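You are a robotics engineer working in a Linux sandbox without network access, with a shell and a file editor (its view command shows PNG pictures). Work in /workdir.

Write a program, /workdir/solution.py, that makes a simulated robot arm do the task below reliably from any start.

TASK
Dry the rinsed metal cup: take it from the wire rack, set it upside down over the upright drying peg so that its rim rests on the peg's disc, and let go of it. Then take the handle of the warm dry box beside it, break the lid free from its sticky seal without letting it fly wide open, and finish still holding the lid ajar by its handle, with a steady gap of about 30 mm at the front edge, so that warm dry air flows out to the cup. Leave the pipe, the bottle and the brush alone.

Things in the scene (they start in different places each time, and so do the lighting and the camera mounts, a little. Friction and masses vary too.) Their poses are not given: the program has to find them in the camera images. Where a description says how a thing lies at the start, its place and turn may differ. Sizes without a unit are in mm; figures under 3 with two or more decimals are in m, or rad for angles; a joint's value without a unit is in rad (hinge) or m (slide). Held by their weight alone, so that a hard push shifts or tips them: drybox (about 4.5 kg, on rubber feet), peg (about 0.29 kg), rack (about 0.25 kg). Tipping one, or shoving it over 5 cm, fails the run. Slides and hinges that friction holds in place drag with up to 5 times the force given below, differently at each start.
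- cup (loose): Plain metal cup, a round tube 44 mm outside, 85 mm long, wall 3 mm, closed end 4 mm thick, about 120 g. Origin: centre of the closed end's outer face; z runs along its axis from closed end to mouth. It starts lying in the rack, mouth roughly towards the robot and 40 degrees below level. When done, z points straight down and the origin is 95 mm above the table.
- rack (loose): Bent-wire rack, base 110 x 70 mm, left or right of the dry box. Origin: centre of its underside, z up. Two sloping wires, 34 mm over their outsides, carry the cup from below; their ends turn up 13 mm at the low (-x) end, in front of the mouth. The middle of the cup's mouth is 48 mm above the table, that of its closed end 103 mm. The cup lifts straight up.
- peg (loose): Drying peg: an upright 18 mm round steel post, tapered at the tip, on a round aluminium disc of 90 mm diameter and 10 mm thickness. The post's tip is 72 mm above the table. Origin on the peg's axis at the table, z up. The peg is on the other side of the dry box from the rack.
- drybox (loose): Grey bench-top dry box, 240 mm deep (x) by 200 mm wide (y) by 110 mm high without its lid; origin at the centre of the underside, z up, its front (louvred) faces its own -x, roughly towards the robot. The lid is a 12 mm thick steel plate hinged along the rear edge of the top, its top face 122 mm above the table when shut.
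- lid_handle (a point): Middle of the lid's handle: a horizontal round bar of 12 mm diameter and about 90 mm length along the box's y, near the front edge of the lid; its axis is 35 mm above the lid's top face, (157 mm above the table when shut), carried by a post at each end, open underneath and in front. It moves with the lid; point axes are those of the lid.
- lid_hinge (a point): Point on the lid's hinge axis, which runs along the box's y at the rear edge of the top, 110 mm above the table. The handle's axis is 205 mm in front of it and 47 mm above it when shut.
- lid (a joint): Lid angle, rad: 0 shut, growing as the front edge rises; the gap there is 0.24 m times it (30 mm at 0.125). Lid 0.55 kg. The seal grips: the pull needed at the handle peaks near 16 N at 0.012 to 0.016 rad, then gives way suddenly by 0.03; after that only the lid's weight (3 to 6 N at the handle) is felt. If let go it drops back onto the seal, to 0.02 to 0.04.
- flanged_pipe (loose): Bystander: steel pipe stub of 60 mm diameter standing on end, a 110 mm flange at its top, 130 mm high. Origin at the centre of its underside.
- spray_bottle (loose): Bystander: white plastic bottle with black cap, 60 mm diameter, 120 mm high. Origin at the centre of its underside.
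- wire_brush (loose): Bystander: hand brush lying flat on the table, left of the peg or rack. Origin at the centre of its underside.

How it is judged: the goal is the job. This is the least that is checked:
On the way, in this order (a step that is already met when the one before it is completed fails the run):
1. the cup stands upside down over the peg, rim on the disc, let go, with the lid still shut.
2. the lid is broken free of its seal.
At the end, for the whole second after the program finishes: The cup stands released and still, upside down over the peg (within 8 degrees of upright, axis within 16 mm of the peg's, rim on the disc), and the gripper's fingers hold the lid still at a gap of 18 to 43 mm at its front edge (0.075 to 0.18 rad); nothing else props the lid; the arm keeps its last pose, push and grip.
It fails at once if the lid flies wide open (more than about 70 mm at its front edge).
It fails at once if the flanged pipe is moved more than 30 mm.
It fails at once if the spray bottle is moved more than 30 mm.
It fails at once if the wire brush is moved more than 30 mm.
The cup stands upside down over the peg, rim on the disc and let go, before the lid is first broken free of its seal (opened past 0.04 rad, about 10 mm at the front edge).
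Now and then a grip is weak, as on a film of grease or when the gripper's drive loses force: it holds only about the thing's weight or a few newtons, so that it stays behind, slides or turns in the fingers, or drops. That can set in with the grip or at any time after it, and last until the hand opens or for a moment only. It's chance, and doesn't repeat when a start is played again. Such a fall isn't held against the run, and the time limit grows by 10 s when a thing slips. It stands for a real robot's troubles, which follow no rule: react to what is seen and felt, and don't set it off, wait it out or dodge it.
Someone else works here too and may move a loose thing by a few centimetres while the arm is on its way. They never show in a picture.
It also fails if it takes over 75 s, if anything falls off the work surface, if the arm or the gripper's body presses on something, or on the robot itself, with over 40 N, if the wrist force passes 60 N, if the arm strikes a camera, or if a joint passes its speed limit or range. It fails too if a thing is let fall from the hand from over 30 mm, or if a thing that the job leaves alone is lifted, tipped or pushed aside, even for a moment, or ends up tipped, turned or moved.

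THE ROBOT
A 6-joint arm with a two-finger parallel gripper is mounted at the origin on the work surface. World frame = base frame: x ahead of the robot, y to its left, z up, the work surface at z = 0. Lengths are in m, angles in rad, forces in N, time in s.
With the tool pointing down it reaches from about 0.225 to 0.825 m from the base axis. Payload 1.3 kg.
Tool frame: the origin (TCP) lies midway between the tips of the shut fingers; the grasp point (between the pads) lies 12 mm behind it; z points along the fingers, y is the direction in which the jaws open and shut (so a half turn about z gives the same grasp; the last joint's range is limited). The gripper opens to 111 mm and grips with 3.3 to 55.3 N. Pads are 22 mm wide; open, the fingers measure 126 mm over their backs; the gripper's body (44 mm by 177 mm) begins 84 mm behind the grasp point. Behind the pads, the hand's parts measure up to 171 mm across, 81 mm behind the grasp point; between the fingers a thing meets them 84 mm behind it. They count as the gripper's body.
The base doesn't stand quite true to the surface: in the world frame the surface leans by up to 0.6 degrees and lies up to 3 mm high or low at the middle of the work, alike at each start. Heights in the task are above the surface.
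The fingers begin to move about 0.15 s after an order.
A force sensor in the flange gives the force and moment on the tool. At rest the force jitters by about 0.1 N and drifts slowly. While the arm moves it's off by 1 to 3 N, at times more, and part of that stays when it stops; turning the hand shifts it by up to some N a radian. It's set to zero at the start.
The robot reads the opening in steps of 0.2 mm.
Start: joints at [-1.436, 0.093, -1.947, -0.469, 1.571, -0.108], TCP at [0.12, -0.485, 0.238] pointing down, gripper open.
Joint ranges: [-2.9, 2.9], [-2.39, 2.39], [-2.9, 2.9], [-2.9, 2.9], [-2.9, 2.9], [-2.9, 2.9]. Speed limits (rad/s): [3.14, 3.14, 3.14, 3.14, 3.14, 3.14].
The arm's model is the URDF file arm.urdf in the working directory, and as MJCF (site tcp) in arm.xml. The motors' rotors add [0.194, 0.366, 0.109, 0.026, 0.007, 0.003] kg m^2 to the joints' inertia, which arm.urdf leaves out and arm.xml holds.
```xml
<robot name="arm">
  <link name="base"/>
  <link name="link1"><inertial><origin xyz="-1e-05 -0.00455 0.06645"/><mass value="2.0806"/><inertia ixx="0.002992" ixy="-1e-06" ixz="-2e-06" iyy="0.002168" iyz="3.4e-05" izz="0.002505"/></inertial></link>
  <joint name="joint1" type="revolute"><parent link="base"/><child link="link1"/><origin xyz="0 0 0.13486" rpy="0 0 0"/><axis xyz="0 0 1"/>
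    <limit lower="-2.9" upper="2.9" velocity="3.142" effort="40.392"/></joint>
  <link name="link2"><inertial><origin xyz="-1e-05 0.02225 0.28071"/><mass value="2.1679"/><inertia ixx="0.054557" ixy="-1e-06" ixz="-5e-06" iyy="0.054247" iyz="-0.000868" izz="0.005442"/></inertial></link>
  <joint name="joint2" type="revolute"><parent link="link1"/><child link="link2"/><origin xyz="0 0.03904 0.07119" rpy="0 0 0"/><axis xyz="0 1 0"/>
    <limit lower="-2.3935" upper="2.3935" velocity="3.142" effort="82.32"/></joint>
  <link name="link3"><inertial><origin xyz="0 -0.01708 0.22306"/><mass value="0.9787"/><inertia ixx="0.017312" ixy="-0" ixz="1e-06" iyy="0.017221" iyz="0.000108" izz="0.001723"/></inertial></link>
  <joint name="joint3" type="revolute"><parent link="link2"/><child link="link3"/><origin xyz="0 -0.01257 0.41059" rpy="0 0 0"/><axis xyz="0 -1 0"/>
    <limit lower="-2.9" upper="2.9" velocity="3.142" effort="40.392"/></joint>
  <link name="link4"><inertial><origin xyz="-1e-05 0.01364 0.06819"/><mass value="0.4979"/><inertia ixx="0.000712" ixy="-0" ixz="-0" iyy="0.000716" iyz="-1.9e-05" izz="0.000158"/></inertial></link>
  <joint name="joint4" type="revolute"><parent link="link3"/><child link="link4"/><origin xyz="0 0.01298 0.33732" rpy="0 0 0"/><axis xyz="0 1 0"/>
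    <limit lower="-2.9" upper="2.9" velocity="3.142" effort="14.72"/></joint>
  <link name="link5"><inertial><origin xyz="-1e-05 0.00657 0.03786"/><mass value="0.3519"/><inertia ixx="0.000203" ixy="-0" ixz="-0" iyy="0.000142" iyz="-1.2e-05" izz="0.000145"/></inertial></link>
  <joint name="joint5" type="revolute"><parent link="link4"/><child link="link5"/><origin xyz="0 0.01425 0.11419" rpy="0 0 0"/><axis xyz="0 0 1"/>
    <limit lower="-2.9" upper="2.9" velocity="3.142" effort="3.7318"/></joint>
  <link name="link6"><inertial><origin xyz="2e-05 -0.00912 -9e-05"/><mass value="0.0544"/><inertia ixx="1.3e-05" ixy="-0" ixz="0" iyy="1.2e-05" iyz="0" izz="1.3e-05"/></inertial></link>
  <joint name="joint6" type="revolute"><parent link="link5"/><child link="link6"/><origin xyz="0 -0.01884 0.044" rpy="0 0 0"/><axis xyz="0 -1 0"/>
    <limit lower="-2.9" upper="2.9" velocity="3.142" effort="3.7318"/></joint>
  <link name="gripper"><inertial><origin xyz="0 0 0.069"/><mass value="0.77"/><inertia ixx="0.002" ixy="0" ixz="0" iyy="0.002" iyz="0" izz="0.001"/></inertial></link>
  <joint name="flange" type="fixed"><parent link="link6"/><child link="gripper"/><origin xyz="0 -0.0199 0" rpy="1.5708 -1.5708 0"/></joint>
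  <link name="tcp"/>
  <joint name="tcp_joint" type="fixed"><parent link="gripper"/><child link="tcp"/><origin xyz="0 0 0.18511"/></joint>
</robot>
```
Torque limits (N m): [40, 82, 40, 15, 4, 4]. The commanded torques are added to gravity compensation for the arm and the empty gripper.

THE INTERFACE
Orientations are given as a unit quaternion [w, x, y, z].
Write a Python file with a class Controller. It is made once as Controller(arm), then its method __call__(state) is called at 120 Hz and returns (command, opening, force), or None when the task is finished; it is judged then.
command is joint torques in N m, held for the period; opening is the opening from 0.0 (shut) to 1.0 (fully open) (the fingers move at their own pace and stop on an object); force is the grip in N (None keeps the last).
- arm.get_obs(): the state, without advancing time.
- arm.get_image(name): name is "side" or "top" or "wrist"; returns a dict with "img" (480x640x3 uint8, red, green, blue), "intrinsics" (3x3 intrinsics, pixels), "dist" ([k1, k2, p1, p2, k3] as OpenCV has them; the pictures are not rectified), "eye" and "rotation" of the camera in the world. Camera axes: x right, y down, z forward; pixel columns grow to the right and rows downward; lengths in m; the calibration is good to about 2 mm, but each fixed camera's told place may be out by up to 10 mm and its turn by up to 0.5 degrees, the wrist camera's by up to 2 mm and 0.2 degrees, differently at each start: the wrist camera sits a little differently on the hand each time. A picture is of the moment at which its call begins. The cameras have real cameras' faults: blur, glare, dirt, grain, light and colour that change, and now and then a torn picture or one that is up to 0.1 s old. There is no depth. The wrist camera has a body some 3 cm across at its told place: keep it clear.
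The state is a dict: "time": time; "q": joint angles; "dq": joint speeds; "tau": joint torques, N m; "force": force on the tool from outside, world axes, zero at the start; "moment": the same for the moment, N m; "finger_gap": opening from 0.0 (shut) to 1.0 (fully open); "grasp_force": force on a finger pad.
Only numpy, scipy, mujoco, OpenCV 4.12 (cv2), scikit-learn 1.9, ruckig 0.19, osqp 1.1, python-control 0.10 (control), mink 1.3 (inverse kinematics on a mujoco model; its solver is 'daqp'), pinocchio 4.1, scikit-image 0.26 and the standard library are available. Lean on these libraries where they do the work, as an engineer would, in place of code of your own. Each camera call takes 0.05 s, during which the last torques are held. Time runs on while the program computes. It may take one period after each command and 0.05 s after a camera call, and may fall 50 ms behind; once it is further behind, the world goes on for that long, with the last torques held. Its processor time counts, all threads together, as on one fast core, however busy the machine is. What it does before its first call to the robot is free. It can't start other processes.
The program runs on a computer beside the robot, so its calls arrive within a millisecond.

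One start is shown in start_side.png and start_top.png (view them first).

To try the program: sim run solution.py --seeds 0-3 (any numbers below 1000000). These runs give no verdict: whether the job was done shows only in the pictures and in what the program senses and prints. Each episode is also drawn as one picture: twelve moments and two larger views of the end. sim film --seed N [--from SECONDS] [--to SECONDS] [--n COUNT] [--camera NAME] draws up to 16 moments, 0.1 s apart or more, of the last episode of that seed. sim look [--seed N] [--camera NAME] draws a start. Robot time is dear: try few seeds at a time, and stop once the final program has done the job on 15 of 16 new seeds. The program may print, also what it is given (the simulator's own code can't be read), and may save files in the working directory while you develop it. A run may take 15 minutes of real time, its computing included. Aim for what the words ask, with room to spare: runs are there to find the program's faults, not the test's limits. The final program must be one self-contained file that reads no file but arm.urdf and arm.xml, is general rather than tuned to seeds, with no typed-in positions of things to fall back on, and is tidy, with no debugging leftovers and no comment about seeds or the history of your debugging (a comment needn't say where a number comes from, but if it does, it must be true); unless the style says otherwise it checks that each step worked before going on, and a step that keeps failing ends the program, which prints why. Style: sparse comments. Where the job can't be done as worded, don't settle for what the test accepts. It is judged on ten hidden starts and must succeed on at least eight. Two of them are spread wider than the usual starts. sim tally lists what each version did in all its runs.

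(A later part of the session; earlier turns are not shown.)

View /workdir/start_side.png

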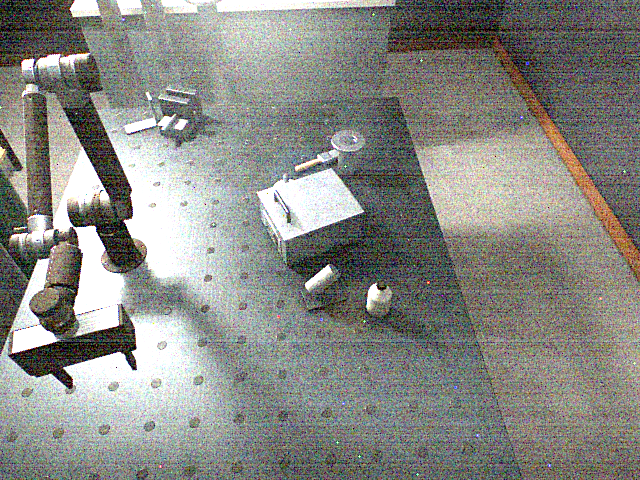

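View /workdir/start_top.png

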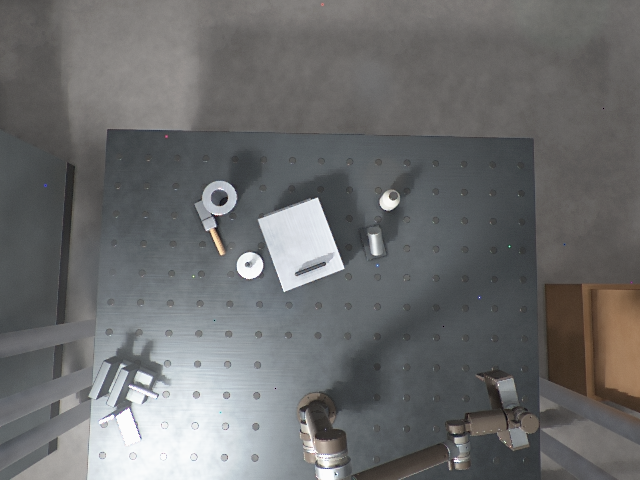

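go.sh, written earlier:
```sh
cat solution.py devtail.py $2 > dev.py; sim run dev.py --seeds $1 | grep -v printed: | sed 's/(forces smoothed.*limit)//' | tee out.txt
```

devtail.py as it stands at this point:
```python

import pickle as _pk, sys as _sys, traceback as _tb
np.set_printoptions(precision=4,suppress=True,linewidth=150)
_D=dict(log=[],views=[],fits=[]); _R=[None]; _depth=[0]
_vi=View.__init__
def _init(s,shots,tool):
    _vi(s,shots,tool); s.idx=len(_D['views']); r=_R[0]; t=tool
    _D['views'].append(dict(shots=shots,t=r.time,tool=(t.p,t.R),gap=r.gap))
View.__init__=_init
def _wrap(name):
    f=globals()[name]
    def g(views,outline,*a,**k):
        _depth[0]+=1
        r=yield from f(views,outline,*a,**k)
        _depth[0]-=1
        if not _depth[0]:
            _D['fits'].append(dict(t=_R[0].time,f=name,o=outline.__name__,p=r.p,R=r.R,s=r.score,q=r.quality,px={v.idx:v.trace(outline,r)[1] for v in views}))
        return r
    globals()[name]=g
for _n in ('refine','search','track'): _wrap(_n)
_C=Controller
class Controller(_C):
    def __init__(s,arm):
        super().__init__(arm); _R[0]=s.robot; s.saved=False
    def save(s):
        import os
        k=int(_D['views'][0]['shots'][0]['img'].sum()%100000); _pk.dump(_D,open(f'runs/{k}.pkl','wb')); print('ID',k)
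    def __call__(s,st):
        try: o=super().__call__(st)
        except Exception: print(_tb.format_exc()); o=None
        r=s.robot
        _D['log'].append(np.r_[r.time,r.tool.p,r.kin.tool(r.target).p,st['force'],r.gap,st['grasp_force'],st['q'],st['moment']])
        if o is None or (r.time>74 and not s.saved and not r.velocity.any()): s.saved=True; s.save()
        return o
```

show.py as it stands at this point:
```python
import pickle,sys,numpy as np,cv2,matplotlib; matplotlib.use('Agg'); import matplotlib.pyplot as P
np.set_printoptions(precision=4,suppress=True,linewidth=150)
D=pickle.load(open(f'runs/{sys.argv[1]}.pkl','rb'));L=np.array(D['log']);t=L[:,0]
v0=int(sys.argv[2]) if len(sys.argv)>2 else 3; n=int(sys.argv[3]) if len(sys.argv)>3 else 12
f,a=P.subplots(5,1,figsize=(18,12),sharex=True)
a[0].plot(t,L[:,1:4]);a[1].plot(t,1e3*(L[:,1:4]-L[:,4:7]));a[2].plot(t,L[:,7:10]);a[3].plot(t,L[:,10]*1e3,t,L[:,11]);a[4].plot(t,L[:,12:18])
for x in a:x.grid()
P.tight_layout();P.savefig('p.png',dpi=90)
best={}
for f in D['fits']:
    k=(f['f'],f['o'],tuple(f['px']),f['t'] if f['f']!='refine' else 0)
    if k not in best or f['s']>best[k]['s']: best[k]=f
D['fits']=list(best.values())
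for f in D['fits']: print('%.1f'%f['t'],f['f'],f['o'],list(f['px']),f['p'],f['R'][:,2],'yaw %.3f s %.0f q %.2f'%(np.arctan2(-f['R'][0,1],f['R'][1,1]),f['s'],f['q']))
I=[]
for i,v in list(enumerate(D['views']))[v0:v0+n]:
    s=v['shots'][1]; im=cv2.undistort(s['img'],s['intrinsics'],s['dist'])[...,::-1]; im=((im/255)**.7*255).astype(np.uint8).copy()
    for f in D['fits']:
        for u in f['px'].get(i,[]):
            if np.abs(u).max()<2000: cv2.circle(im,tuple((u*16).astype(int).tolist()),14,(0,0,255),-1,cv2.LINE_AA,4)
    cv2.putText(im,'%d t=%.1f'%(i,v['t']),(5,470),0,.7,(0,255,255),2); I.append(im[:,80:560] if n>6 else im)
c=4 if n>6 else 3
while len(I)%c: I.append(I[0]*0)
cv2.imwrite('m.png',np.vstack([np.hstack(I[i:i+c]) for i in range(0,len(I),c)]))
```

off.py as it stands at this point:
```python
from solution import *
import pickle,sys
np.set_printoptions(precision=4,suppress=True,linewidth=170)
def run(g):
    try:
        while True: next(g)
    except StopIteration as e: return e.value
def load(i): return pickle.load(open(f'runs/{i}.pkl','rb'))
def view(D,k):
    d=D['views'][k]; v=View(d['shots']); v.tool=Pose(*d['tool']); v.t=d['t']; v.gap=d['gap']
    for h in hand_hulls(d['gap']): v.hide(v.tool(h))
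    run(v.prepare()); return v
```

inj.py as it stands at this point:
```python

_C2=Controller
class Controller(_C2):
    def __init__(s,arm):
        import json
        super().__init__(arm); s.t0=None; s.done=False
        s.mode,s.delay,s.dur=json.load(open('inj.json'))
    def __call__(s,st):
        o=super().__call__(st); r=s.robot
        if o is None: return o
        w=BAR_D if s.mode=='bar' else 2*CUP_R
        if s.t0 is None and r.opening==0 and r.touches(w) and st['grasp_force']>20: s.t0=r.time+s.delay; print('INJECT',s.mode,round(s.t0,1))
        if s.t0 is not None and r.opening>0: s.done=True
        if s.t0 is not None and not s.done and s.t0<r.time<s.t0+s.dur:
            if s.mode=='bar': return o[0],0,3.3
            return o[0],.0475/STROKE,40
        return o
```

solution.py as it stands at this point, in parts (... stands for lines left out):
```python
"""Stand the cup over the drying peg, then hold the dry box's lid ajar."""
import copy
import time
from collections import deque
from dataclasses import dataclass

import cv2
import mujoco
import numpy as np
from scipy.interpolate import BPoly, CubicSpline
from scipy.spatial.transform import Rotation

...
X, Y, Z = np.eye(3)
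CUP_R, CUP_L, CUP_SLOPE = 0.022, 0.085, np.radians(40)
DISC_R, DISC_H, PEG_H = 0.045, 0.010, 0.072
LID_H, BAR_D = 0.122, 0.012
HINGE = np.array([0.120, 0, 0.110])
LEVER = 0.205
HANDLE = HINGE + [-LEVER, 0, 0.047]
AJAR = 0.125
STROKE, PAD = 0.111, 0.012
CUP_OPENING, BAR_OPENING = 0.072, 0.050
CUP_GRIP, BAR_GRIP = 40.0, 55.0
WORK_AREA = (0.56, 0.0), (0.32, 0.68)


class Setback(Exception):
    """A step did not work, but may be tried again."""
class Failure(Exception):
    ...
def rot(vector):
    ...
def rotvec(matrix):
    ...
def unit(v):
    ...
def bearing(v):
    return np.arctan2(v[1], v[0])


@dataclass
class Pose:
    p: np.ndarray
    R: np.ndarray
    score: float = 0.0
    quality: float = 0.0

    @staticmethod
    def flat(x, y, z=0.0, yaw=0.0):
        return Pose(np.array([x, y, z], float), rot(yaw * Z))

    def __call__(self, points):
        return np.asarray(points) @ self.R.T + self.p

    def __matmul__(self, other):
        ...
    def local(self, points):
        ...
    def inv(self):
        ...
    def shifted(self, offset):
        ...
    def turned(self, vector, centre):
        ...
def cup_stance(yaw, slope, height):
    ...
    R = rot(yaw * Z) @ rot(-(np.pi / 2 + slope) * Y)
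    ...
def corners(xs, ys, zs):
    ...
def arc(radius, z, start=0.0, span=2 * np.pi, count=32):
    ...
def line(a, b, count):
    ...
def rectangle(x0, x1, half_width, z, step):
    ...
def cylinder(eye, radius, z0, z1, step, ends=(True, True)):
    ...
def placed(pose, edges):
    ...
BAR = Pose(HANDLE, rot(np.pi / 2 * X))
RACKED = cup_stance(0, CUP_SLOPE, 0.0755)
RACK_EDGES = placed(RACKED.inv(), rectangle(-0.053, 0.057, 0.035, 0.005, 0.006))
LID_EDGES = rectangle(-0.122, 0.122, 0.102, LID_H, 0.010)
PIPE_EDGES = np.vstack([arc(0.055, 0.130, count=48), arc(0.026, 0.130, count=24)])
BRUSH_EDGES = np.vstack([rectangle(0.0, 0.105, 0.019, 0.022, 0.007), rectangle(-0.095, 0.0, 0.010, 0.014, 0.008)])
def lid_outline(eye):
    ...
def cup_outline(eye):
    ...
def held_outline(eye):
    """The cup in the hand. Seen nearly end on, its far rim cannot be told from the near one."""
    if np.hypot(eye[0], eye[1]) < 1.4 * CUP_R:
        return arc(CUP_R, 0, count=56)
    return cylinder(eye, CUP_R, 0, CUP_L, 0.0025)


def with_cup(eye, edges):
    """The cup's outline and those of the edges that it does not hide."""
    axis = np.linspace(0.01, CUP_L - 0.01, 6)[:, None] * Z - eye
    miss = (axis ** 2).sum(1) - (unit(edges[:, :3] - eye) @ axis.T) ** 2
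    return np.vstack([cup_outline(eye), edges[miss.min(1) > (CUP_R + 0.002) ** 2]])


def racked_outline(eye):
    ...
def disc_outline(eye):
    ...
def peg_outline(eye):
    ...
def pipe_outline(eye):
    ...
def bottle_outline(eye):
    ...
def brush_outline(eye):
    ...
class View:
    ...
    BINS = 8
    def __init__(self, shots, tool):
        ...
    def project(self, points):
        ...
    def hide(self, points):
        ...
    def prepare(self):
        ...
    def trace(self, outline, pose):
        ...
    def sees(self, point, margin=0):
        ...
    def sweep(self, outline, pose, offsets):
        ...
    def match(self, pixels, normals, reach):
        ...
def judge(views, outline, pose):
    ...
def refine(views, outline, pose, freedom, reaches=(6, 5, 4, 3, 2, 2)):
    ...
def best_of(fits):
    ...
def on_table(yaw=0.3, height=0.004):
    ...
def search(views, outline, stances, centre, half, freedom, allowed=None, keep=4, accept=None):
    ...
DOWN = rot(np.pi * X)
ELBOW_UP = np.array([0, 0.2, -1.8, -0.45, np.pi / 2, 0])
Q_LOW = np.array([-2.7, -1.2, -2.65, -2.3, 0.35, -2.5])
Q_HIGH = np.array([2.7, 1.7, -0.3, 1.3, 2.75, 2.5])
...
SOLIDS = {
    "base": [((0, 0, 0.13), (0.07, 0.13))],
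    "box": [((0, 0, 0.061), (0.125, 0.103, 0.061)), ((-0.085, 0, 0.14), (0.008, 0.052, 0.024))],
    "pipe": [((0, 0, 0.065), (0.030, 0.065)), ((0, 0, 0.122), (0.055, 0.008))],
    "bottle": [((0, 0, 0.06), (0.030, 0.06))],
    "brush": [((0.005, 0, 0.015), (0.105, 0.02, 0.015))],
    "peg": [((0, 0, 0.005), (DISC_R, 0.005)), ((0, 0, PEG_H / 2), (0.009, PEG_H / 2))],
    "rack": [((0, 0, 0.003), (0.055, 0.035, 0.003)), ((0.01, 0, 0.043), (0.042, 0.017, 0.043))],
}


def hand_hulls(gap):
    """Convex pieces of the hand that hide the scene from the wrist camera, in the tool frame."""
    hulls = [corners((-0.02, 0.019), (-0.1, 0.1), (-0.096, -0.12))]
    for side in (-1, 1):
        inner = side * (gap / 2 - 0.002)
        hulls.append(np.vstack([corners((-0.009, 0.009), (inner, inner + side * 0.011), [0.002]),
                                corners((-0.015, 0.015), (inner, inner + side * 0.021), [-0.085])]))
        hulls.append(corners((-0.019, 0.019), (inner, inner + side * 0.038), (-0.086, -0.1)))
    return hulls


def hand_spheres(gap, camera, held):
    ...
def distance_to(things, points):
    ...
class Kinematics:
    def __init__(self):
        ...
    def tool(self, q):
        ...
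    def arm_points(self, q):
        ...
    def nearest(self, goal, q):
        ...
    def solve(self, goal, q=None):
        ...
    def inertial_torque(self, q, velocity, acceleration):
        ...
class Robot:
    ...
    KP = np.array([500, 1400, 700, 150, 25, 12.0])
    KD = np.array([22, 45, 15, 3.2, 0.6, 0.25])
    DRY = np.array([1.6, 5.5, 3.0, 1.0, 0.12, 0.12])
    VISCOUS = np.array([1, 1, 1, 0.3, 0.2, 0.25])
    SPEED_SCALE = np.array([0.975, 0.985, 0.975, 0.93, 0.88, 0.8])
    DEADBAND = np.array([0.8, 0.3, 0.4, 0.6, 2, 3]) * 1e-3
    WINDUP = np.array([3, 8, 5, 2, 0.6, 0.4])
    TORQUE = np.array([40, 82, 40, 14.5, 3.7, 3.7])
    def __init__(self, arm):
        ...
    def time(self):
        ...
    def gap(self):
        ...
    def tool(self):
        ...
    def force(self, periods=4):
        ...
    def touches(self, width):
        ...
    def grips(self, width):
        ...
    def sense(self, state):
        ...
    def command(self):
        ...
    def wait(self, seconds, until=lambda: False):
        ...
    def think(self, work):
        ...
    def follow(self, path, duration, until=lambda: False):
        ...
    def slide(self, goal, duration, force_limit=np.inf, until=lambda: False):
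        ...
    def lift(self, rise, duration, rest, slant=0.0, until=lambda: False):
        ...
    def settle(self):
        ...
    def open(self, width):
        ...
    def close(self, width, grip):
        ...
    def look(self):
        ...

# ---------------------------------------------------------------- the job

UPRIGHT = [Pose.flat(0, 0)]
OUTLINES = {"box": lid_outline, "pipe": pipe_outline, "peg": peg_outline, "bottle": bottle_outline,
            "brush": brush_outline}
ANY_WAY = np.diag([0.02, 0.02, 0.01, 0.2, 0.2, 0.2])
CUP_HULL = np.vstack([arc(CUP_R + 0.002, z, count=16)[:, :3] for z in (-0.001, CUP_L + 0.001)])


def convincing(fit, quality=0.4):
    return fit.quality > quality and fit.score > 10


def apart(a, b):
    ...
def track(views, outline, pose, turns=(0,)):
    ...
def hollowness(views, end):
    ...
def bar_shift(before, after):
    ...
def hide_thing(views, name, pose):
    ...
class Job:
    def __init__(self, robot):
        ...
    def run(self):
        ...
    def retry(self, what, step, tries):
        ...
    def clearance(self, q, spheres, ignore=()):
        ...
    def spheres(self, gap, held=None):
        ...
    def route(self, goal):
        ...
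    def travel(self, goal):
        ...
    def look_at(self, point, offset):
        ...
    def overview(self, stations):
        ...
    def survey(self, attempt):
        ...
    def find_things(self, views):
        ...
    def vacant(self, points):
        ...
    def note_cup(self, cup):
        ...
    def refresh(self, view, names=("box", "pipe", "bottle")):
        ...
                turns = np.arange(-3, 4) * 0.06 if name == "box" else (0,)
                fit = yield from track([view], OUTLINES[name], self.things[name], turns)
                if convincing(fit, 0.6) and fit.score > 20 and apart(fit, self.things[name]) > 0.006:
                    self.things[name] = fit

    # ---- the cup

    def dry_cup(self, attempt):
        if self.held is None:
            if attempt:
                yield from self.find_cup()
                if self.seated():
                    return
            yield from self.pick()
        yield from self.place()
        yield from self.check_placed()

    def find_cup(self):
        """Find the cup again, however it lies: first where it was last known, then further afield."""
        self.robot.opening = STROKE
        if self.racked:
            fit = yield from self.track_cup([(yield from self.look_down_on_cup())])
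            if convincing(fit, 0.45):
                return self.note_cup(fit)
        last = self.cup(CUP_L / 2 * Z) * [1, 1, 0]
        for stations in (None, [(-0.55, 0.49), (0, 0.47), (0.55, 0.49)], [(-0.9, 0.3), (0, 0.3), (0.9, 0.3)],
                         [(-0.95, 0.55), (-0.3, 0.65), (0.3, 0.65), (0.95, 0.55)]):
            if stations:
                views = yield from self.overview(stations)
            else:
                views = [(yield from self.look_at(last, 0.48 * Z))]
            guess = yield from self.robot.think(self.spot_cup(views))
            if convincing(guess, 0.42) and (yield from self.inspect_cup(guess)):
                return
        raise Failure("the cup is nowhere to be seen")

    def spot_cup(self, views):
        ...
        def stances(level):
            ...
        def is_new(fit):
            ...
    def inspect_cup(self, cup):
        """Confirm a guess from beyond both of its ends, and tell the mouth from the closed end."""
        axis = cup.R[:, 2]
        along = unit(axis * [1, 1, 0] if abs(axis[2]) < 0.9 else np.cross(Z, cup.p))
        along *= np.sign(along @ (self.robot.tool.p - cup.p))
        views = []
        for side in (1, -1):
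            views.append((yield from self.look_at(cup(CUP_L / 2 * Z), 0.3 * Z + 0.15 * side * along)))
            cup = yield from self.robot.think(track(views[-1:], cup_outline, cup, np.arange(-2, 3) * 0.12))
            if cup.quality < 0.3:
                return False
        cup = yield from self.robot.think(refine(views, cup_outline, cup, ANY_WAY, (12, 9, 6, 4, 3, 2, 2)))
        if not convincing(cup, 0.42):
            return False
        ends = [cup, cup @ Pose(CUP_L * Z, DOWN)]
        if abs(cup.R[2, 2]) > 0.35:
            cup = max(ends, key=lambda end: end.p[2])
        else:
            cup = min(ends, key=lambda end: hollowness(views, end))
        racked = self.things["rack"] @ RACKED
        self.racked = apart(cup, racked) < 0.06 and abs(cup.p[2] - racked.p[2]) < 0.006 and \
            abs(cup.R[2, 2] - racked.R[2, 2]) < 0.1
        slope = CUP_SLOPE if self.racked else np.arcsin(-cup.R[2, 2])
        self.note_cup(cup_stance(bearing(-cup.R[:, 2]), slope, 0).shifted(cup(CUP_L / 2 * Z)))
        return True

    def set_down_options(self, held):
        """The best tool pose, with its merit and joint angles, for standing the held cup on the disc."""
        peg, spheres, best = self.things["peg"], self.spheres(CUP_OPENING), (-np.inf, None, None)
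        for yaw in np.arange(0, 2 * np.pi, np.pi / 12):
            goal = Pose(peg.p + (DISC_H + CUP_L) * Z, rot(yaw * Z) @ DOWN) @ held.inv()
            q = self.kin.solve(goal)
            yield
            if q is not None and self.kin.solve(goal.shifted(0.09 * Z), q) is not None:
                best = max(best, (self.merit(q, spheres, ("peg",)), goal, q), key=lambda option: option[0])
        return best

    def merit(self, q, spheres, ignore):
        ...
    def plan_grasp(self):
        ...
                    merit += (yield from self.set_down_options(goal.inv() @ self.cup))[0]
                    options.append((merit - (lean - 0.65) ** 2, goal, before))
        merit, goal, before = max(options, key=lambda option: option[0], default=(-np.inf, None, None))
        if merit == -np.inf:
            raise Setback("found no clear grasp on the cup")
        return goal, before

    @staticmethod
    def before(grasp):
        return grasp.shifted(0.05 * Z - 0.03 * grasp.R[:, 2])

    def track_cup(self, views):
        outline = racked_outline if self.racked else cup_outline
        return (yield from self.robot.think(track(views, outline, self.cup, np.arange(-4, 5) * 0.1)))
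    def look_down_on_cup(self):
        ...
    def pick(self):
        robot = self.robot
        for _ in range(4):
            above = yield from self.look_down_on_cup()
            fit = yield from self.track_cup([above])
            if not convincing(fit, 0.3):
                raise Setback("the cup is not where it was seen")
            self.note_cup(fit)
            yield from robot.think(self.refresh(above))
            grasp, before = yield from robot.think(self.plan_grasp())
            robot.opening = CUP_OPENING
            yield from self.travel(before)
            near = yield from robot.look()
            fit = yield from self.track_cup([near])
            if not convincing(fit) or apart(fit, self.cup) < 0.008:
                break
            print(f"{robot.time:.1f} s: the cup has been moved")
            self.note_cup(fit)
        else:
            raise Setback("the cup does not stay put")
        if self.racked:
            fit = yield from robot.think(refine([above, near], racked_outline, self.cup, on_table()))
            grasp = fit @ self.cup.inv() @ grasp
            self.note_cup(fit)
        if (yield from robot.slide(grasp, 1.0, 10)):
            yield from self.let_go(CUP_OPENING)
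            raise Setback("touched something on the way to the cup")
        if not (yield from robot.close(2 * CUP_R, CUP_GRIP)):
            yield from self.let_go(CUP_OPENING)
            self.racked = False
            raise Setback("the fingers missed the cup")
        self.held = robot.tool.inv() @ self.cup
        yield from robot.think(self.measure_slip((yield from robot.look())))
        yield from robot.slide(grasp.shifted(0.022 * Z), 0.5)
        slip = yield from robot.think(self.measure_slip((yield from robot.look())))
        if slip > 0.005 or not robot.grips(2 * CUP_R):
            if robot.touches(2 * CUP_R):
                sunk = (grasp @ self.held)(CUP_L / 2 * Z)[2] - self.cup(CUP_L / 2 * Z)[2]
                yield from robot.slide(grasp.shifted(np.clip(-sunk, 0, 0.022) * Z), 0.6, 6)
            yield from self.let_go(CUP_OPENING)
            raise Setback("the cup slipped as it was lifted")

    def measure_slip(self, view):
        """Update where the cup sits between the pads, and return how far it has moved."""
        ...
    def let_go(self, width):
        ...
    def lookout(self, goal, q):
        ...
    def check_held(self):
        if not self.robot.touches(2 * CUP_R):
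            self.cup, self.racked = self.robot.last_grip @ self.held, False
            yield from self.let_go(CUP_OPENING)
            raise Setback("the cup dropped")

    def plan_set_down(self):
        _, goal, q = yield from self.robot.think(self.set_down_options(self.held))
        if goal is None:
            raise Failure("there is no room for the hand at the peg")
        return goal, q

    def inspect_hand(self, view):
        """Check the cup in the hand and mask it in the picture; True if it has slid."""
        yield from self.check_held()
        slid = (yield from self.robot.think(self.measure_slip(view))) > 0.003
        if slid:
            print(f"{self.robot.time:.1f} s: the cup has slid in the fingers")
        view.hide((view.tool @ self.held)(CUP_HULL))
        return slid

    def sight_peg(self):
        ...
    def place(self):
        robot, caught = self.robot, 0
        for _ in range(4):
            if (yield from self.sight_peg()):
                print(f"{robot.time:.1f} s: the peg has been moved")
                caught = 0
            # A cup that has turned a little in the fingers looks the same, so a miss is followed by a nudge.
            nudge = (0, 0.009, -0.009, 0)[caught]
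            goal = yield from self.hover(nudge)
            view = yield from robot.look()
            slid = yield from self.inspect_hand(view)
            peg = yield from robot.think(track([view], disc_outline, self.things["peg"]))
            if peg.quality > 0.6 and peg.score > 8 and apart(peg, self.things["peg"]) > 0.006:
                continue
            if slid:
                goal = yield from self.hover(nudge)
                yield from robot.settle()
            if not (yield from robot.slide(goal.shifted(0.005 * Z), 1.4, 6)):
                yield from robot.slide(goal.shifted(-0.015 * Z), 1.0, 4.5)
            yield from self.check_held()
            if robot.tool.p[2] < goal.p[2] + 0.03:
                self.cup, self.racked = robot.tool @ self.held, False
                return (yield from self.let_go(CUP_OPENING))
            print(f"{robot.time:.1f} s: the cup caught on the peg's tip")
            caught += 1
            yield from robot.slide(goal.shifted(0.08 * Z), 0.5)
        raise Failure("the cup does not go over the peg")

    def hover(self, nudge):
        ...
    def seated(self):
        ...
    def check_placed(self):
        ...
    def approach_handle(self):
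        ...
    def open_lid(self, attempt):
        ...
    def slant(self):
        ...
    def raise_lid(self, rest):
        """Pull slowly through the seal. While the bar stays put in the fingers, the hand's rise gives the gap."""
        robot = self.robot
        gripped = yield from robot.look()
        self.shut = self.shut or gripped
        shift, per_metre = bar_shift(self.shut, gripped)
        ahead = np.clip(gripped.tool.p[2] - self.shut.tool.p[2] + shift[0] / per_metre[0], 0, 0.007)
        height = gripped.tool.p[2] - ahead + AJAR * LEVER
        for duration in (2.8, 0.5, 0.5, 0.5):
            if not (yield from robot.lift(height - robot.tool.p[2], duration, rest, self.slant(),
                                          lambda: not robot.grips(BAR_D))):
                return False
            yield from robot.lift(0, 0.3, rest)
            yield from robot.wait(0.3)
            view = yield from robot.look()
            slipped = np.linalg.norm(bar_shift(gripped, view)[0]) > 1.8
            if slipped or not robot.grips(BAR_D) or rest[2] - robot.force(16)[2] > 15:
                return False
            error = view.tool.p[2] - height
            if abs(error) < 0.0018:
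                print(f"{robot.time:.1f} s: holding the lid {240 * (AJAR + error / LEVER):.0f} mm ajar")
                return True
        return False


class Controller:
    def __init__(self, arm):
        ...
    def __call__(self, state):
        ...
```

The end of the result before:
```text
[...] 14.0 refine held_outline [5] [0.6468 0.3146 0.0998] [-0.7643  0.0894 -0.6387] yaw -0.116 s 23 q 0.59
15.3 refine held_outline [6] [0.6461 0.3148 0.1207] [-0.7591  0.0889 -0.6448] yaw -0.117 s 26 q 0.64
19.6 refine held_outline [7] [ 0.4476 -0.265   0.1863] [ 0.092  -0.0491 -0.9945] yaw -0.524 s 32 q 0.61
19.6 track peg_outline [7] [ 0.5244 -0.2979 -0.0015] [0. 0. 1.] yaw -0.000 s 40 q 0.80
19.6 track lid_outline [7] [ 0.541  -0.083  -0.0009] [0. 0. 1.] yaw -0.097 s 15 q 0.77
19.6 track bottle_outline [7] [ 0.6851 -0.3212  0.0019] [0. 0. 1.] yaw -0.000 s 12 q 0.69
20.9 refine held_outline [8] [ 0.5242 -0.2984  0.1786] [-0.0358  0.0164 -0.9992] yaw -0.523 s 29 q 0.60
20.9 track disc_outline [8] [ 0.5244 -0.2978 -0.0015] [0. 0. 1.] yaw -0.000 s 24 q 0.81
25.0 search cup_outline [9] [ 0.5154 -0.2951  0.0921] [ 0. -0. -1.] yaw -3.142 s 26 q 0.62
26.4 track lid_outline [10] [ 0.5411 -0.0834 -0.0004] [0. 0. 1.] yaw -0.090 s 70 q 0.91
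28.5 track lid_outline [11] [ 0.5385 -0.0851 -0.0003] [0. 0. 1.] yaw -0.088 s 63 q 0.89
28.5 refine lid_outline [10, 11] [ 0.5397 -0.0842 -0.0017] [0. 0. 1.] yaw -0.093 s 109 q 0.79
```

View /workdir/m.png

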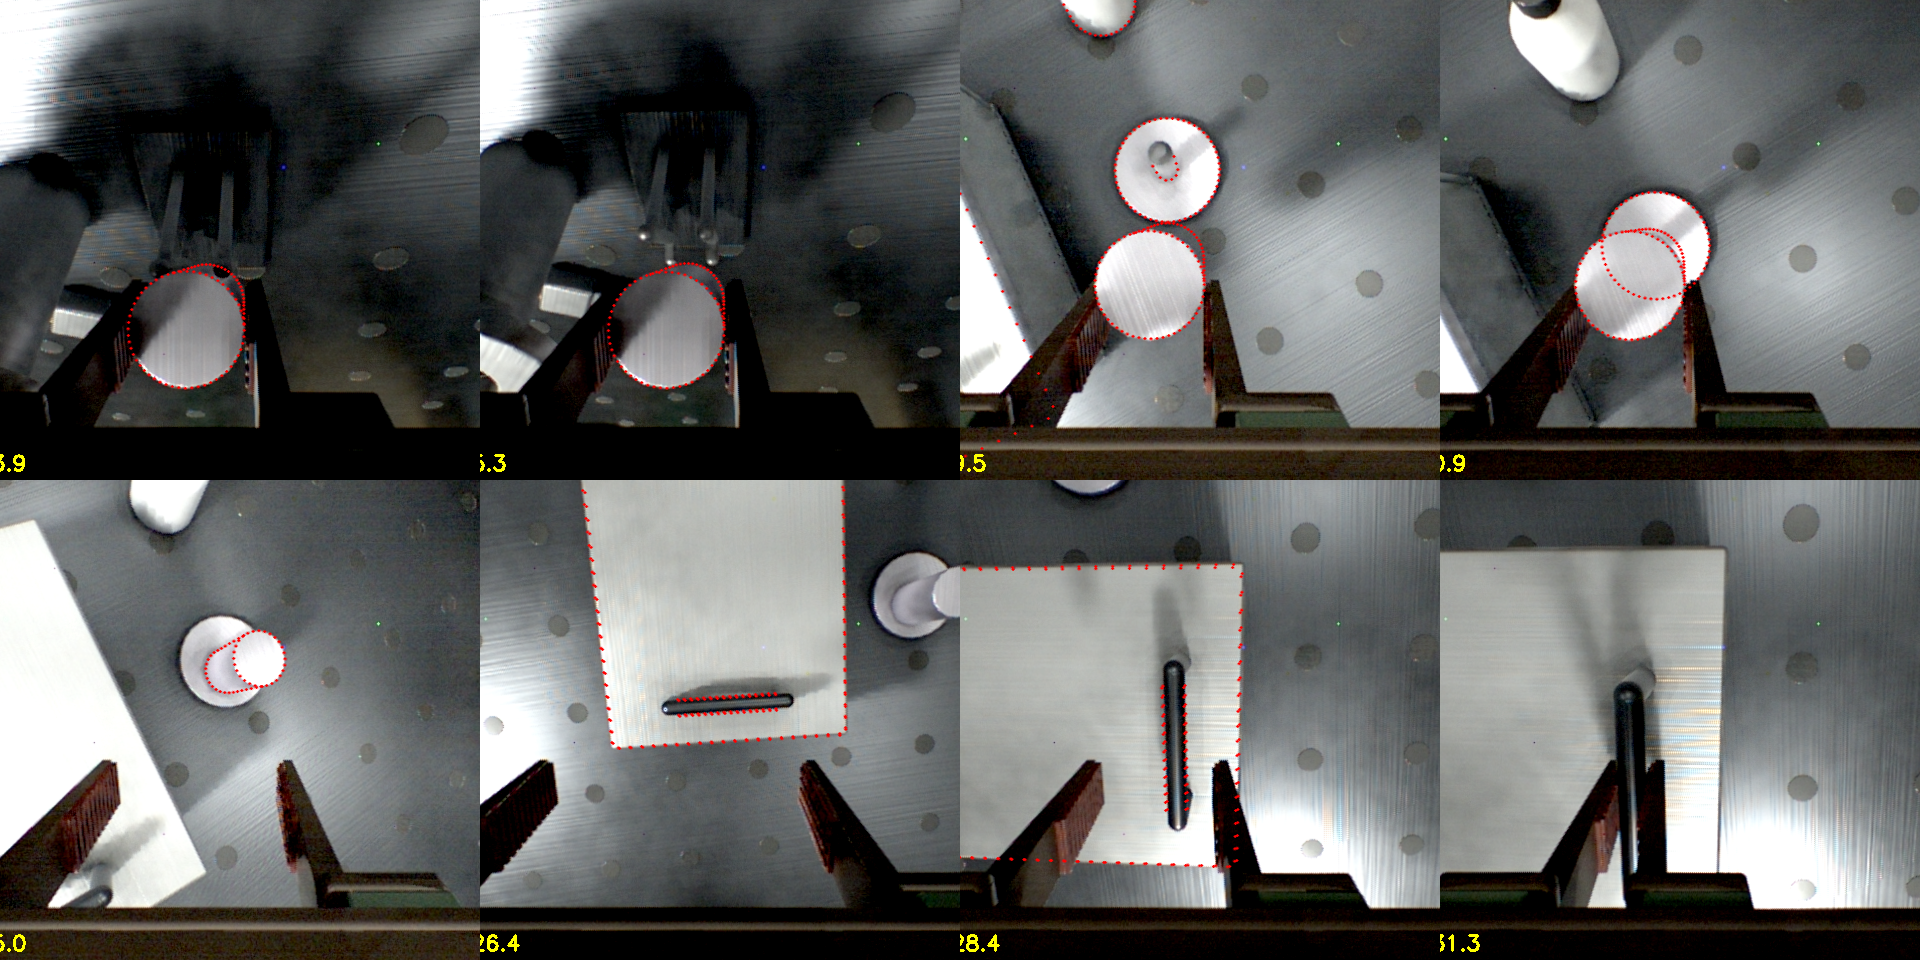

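```bash
cd /workdir; cat > ed.py <<'E'
s=open('solution.py').read()
def cut(a,b,new=''):
    global s
    i=s.index(a); j=s.index(b,i); s=s[:i]+new+s[j:]
def rep(a,b):
    global s
    assert a in s,a
    s=s.replace(a,b)
def save(): open('solution.py','w').write(s)
E
python - <<'E'
from ed import *
cut("    def dry_cup","    def find_cup",'''    def dry_cup(self, attempt):
        if attempt and self.held is None:
            yield from self.find_cup()
            if self.seated():
                return
        for _ in range(3):
            if self.held is None:
                yield from self.pick()
            if (yield from self.robot.think(self.best_set_down(self.held))).goal:
                break
            print(f"{self.robot.time:.1f} s: laying the cup down for a better grip")
            yield from self.lay_down()
        else:
            raise Setback("found no grip from which the cup can be stood on the peg")
        yield from self.place()
        yield from self.check_placed()

''')
cut("    def set_down_options","    @staticmethod\n    def before",'''    def rate(self, goal, lead_in, spheres, ignore=()):
        """The goal as an option, with a merit for room and an easy posture along the lead-in."""
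        q = self.kin.solve(goal)
        start = None if q is None else self.kin.solve(lead_in, q)
        if start is None:
            return Option()
        room = min(self.clearance(at, spheres, ignore) for at in (q, (q + start) / 2, start))
        if room < 0.002:
            return Option()
        strain = 0.1 * (q[4] - np.pi / 2) ** 2 + 0.08 * q[5] ** 2 + 0.2 * (start[2] + 1.6) ** 4
        return Option(np.log(min(room, 0.03)) - strain, goal, start)

    def best_set_down(self, held):
        peg, spheres, best = self.things["peg"], self.spheres(CUP_OPENING), Option()
        for yaw in np.arange(0, 2 * np.pi, np.pi / 12) if held.R[2, 2] > 0.3 else []:
            goal = Pose(peg.p + (DISC_H + CUP_L) * Z, rot(yaw * Z) @ DOWN) @ held.inv()
            best = max(best, self.rate(goal, goal.shifted(0.085 * Z), spheres, ("peg",)))
            yield
        return best

    def best_grasp(self, cup, lean, flip, station=0.024):
        """The best grasp with the fingers leaning by the given angle from the cup's axis."""
        axis, spheres, best = cup.R[:, 2], self.spheres(CUP_OPENING), Option()
        ups = [rot(yaw * Z) @ X for yaw in np.arange(0, 2 * np.pi, np.pi / 6)] if axis[2] < -0.95 else [Z]
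        for up in ups:
            side = unit(np.cross(up, axis))
            z = rot(lean * side) @ axis
            goal = Pose(cup(station * Z) + (PAD + 0.002) * z,
                        np.column_stack([np.cross(flip * side, z), flip * side, z]))
            best = max(best, self.rate(goal, self.before(goal), spheres, ("rack",) if self.racked else ()))
            yield
        return best

    def plan_grasp(self):
        """A grasp that also suits the peg, or failing that any grasp."""
        best = Option()
        for lean, flip in product(np.radians(np.arange(10, 66, 7.5)), (1, -1)):
            option = yield from self.best_grasp(self.cup, lean, flip)
            if option.goal:
                option.merit += (yield from self.best_set_down(option.goal.inv() @ self.cup)).merit
                option.merit -= (lean - 0.7) ** 2
                best = max(best, option)
        if not best.goal:
            for station, lean, flip in product((0.04, 0.02, 0.065), np.radians([90, 70, 110, 45]), (1, -1)):
                best = max(best, (yield from self.best_grasp(self.cup, lean, flip, station)))
        if not best.goal:
            raise Setback("found no clear grasp on the cup")
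        return best.goal, best.start

    def plan_lay_down(self):
        """A clear place near the hand where the held cup can lie, and be taken again by its closed end."""
        spots = corners(np.arange(0.3, 0.66, 0.05), np.arange(-0.5, 0.51, 0.05), [0.0])
        spots = spots[distance_to(self.things, spots) > 0.1]
        spheres, best = self.spheres(CUP_OPENING), Option()
        for spot in spots[np.linalg.norm(spots - self.robot.tool.p, axis=1).argsort()][:40]:
            for yaw in np.arange(0, 2 * np.pi, np.pi / 6):
                cup = cup_stance(yaw, 0, CUP_R).shifted(spot)
                roll = bearing(-cup.R[2]) - bearing(self.held.R[2])
                goal = cup @ Pose.flat(0, 0, yaw=roll) @ self.held.inv()
                option = self.rate(goal, goal.shifted(0.05 * Z), spheres)
                yield
                if option.goal:
                    option.merit += (yield from self.best_grasp(cup, np.radians(50), 1)).merit
                    best = max(best, option)
            if best.merit > 2 * np.log(0.01):
                break
        if not best.goal:
            raise Failure("there is no room to lay the cup down")
        return best

    def lay_down(self):
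        self.racked = False
        option = yield from self.robot.think(self.plan_lay_down())
        yield from self.travel(option.start)
        yield from self.robot.settle()
        yield from self.touch_down(option.goal, 0.8)
        yield from self.release_cup()

    def touch_down(self, goal, duration):
        if not (yield from self.robot.slide(goal.shifted(0.005 * Z), duration, 6)):
            yield from self.robot.slide(goal.shifted(-0.015 * Z), 1.0, 4.5)
        yield from self.check_held()

    def release_cup(self):
        self.cup, self.racked = self.robot.last_grip @ self.held, False
        yield from self.let_go(CUP_OPENING)

''')
rep('''            self.cup, self.racked = self.robot.last_grip @ self.held, False
            yield from self.let_go(CUP_OPENING)
''','''            yield from self.release_cup()
''')
cut("        _, goal, q = yield from self.robot.think(self.set_down_options","    def inspect_hand",'''        option = yield from self.robot.think(self.best_set_down(self.held))
        if not option.goal:
            raise Setback("there is no room for the hand at the peg")
        return option.goal, option.start

''')
cut("            if not (yield from robot.slide(goal.shifted(0.005",'''            print(f"{robot.time:.1f} s: the cup caught''','''            yield from self.touch_down(goal, 1.4)
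            if robot.tool.p[2] < goal.p[2] + 0.03:
                return (yield from self.release_cup())
''')
rep("from dataclasses import dataclass\n","from dataclasses import dataclass, field\nfrom itertools import product\n")
rep("def hand_hulls",'''@dataclass(order=True)
class Option:
    """A tool goal, and the joint angles from which it is approached."""
    merit: float = -np.inf
    goal: Pose = field(default=None, compare=False)
    start: np.ndarray = field(default=None, compare=False)


def hand_hulls''')
rep("        slip = yield from robot.think(self.measure_slip((yield from robot.look())))","        view = yield from robot.look()\n        slip = yield from robot.think(self.measure_slip(view))")
rep('''            raise Setback("the cup slipped as it was lifted")
''','''            raise Setback("the cup slipped as it was lifted")
        if not self.racked and judge([view], bore_outline, view.tool @ self.held).quality > 0.35:
            self.held = self.held @ OTHER_END
''')
rep("cup @ Pose(CUP_L * Z, DOWN)]","cup @ OTHER_END]")
rep("CUP_HULL =","OTHER_END = Pose(CUP_L * Z, DOWN)\nCUP_HULL =")
rep("def with_cup(","def bore_outline(eye):\n    return arc(CUP_R - 0.003, 0, count=56)\n\n\ndef with_cup(")
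rep("0.072, 0.050","0.068, 0.050")
save()
d=open('devtail.py').read().replace("dict(shots=shots,","dict(shots=[{**x,'img':g} for x,g in zip(shots,s.frames)],")
d=d.replace("_C=Controller\n","_h=hollowness\ndef hollowness(views,end):\n    r=_h(views,end); print('hollow',end.p,r); return r\n_C=Controller\n")
open('devtail.py','w').write(d)
d=open('show.py').read().replace("cv2.undistort(s['img'],","cv2.undistort(np.dstack([s['img']]*3) if s['img'].ndim==2 else s['img'],"); open('show.py','w').write(d)
d=open('off.py').read().replace("v=View(d['shots']); v.tool=Pose(*d['tool'])","v=View([{**x,'img':np.dstack([x['img']]*3) if x['img'].ndim==2 else x['img']} for x in d['shots']],Pose(*d['tool']))"); open('off.py','w').write(d)
E
rm runs/11694.pkl runs/40655.pkl; sed -i 's/.0475\/STROKE/.049\/STROKE/' inj.py
echo '["cup",3.3,0.5]' > inj.json; bash go.sh 31 inj.py
echo '["cup",4.6,0.5]' > inj.json; bash go.sh 32 inj.py;  python show.py $(grep -oP 'ID \K\d+' out.txt) 8 12 | tail -n +14
```

View /workdir/m.png

```text
seed 31: ran (64.92 s)
  peaks : {'wrist_N': 14.1, 'joint_speed': 0.57}; upsets: ['peg was moved 18 mm at 16.3 s']
    INJECT cup 16.6
    19.3 s: the cup dropped
    hollow [ 0.5469 -0.3105  0.0205] 0.2683388
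    hollow [ 0.6077 -0.3698  0.0203] 0.09170446
    32.3 s: laying the cup down for a better grip
    45.5 s: the peg has been moved
    63.6 s: holding the lid 28 mm ajar
    ID 72793
seed 31 drawn, picture: /workdir/pics/film_41_31.png
1 run
seed 32: ran (59.11 s)
  peaks : {'wrist_N': 11.9, 'joint_speed': 0.55}
    INJECT cup 19.0
    20.6 s: the cup dropped
    hollow [0.5058 0.5585 0.0239] 0.08463454
    hollow [0.4211 0.5518 0.0245] 0.33792427
    57.8 s: holding the lid 29 mm ajar
    ID 23883
seed 32 drawn, picture: /workdir/pics/film_42_32.png
1 run
15.7 refine held_outline [6] [ 0.6567 -0.2545  0.1196] [-0.6924 -0.3441 -0.6341] yaw 0.464 s 33 q 0.71
22.4 track racked_outline [8] [ 0.6585 -0.2549  0.1009] [-0.6851 -0.3428 -0.6428] yaw 0.464 s 0 q 0.00
22.5 search cup_outline [8] [0.5203 0.1271 0.1428] [-0.4973 -0.8676  0.    ] yaw 1.050 s 18 q 0.41
22.9 search cup_outline [8] [0.5059 0.533  0.02  ] [-0.9979 -0.0589 -0.0255] yaw 0.059 s 22 q 0.64
24.7 track cup_outline [9] [0.5084 0.5592 0.0202] [-0.9958 -0.088  -0.0255] yaw 0.088 s 38 q 0.67
26.8 track cup_outline [10] [0.5049 0.5585 0.0205] [-0.9971 -0.0718 -0.0255] yaw 0.072 s 33 q 0.62
26.8 refine cup_outline [9, 10] [0.5058 0.5585 0.0239] [-0.9968 -0.0793  0.0074] yaw 0.079 s 80 q 0.72
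28.4 track cup_outline [11] [0.5056 0.5587 0.0241] [-0.9965 -0.0828  0.0074] yaw 0.083 s 30 q 0.64
30.4 track cup_outline [12] [0.5062 0.5582 0.0242] [-0.9969 -0.0782  0.0074] yaw 0.078 s 39 q 0.74
32.2 refine held_outline [13] [0.505  0.5585 0.0237] [-0.9963 -0.0826  0.0233] yaw 0.083 s 41 q 0.83
33.4 refine held_outline [14] [0.5059 0.5587 0.0463] [-0.9964 -0.0827  0.0207] yaw 0.083 s 40 q 0.81
38.2 refine held_outline [15] [0.4302 0.2833 0.1979] [ 0.0101 -0.0042 -0.9999] yaw -0.523 s 38 q 0.79
38.2 track peg_outline [15] [0.59   0.308  0.0022] [0. 0. 1.] yaw -0.000 s 4 q 0.29
39.9 refine held_outline [16] [0.4553 0.2403 0.2742] [-0.7469 -0.3643 -0.5562] yaw 0.452 s 39 q 0.80
39.9 track peg_outline [16] [0.5048 0.2396 0.0022] [0. 0. 1.] yaw -0.000 s 43 q 0.89
40.0 track lid_outline [16] [ 0.5608 -0.0162  0.0019] [0. 0. 1.] yaw -0.513 s 42 q 0.78
42.0 refine held_outline [17] [0.5044 0.24   0.1832] [ 0.0049  0.0045 -1.    ] yaw -0.525 s 41 q 0.82
42.0 track disc_outline [17] [0.5037 0.2389 0.0022] [0. 0. 1.] yaw -0.000 s 1 q 0.16
48.4 search cup_outline [18] [0.5065 0.237  0.0959] [ 0. -0. -1.] yaw -3.142 s 26 q 0.63
49.7 track lid_outline [19] [ 0.5609 -0.0164  0.0014] [0. 0. 1.] yaw -0.515 s 75 q 0.91
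51.3 track lid_outline [20] [ 0.5602 -0.0159  0.0008] [0. 0. 1.] yaw -0.513 s 83 q 0.91
51.3 refine lid_outline [19, 20] [ 0.5604 -0.0161  0.0006] [0. 0. 1.] yaw -0.514 s 158 q 0.93
```

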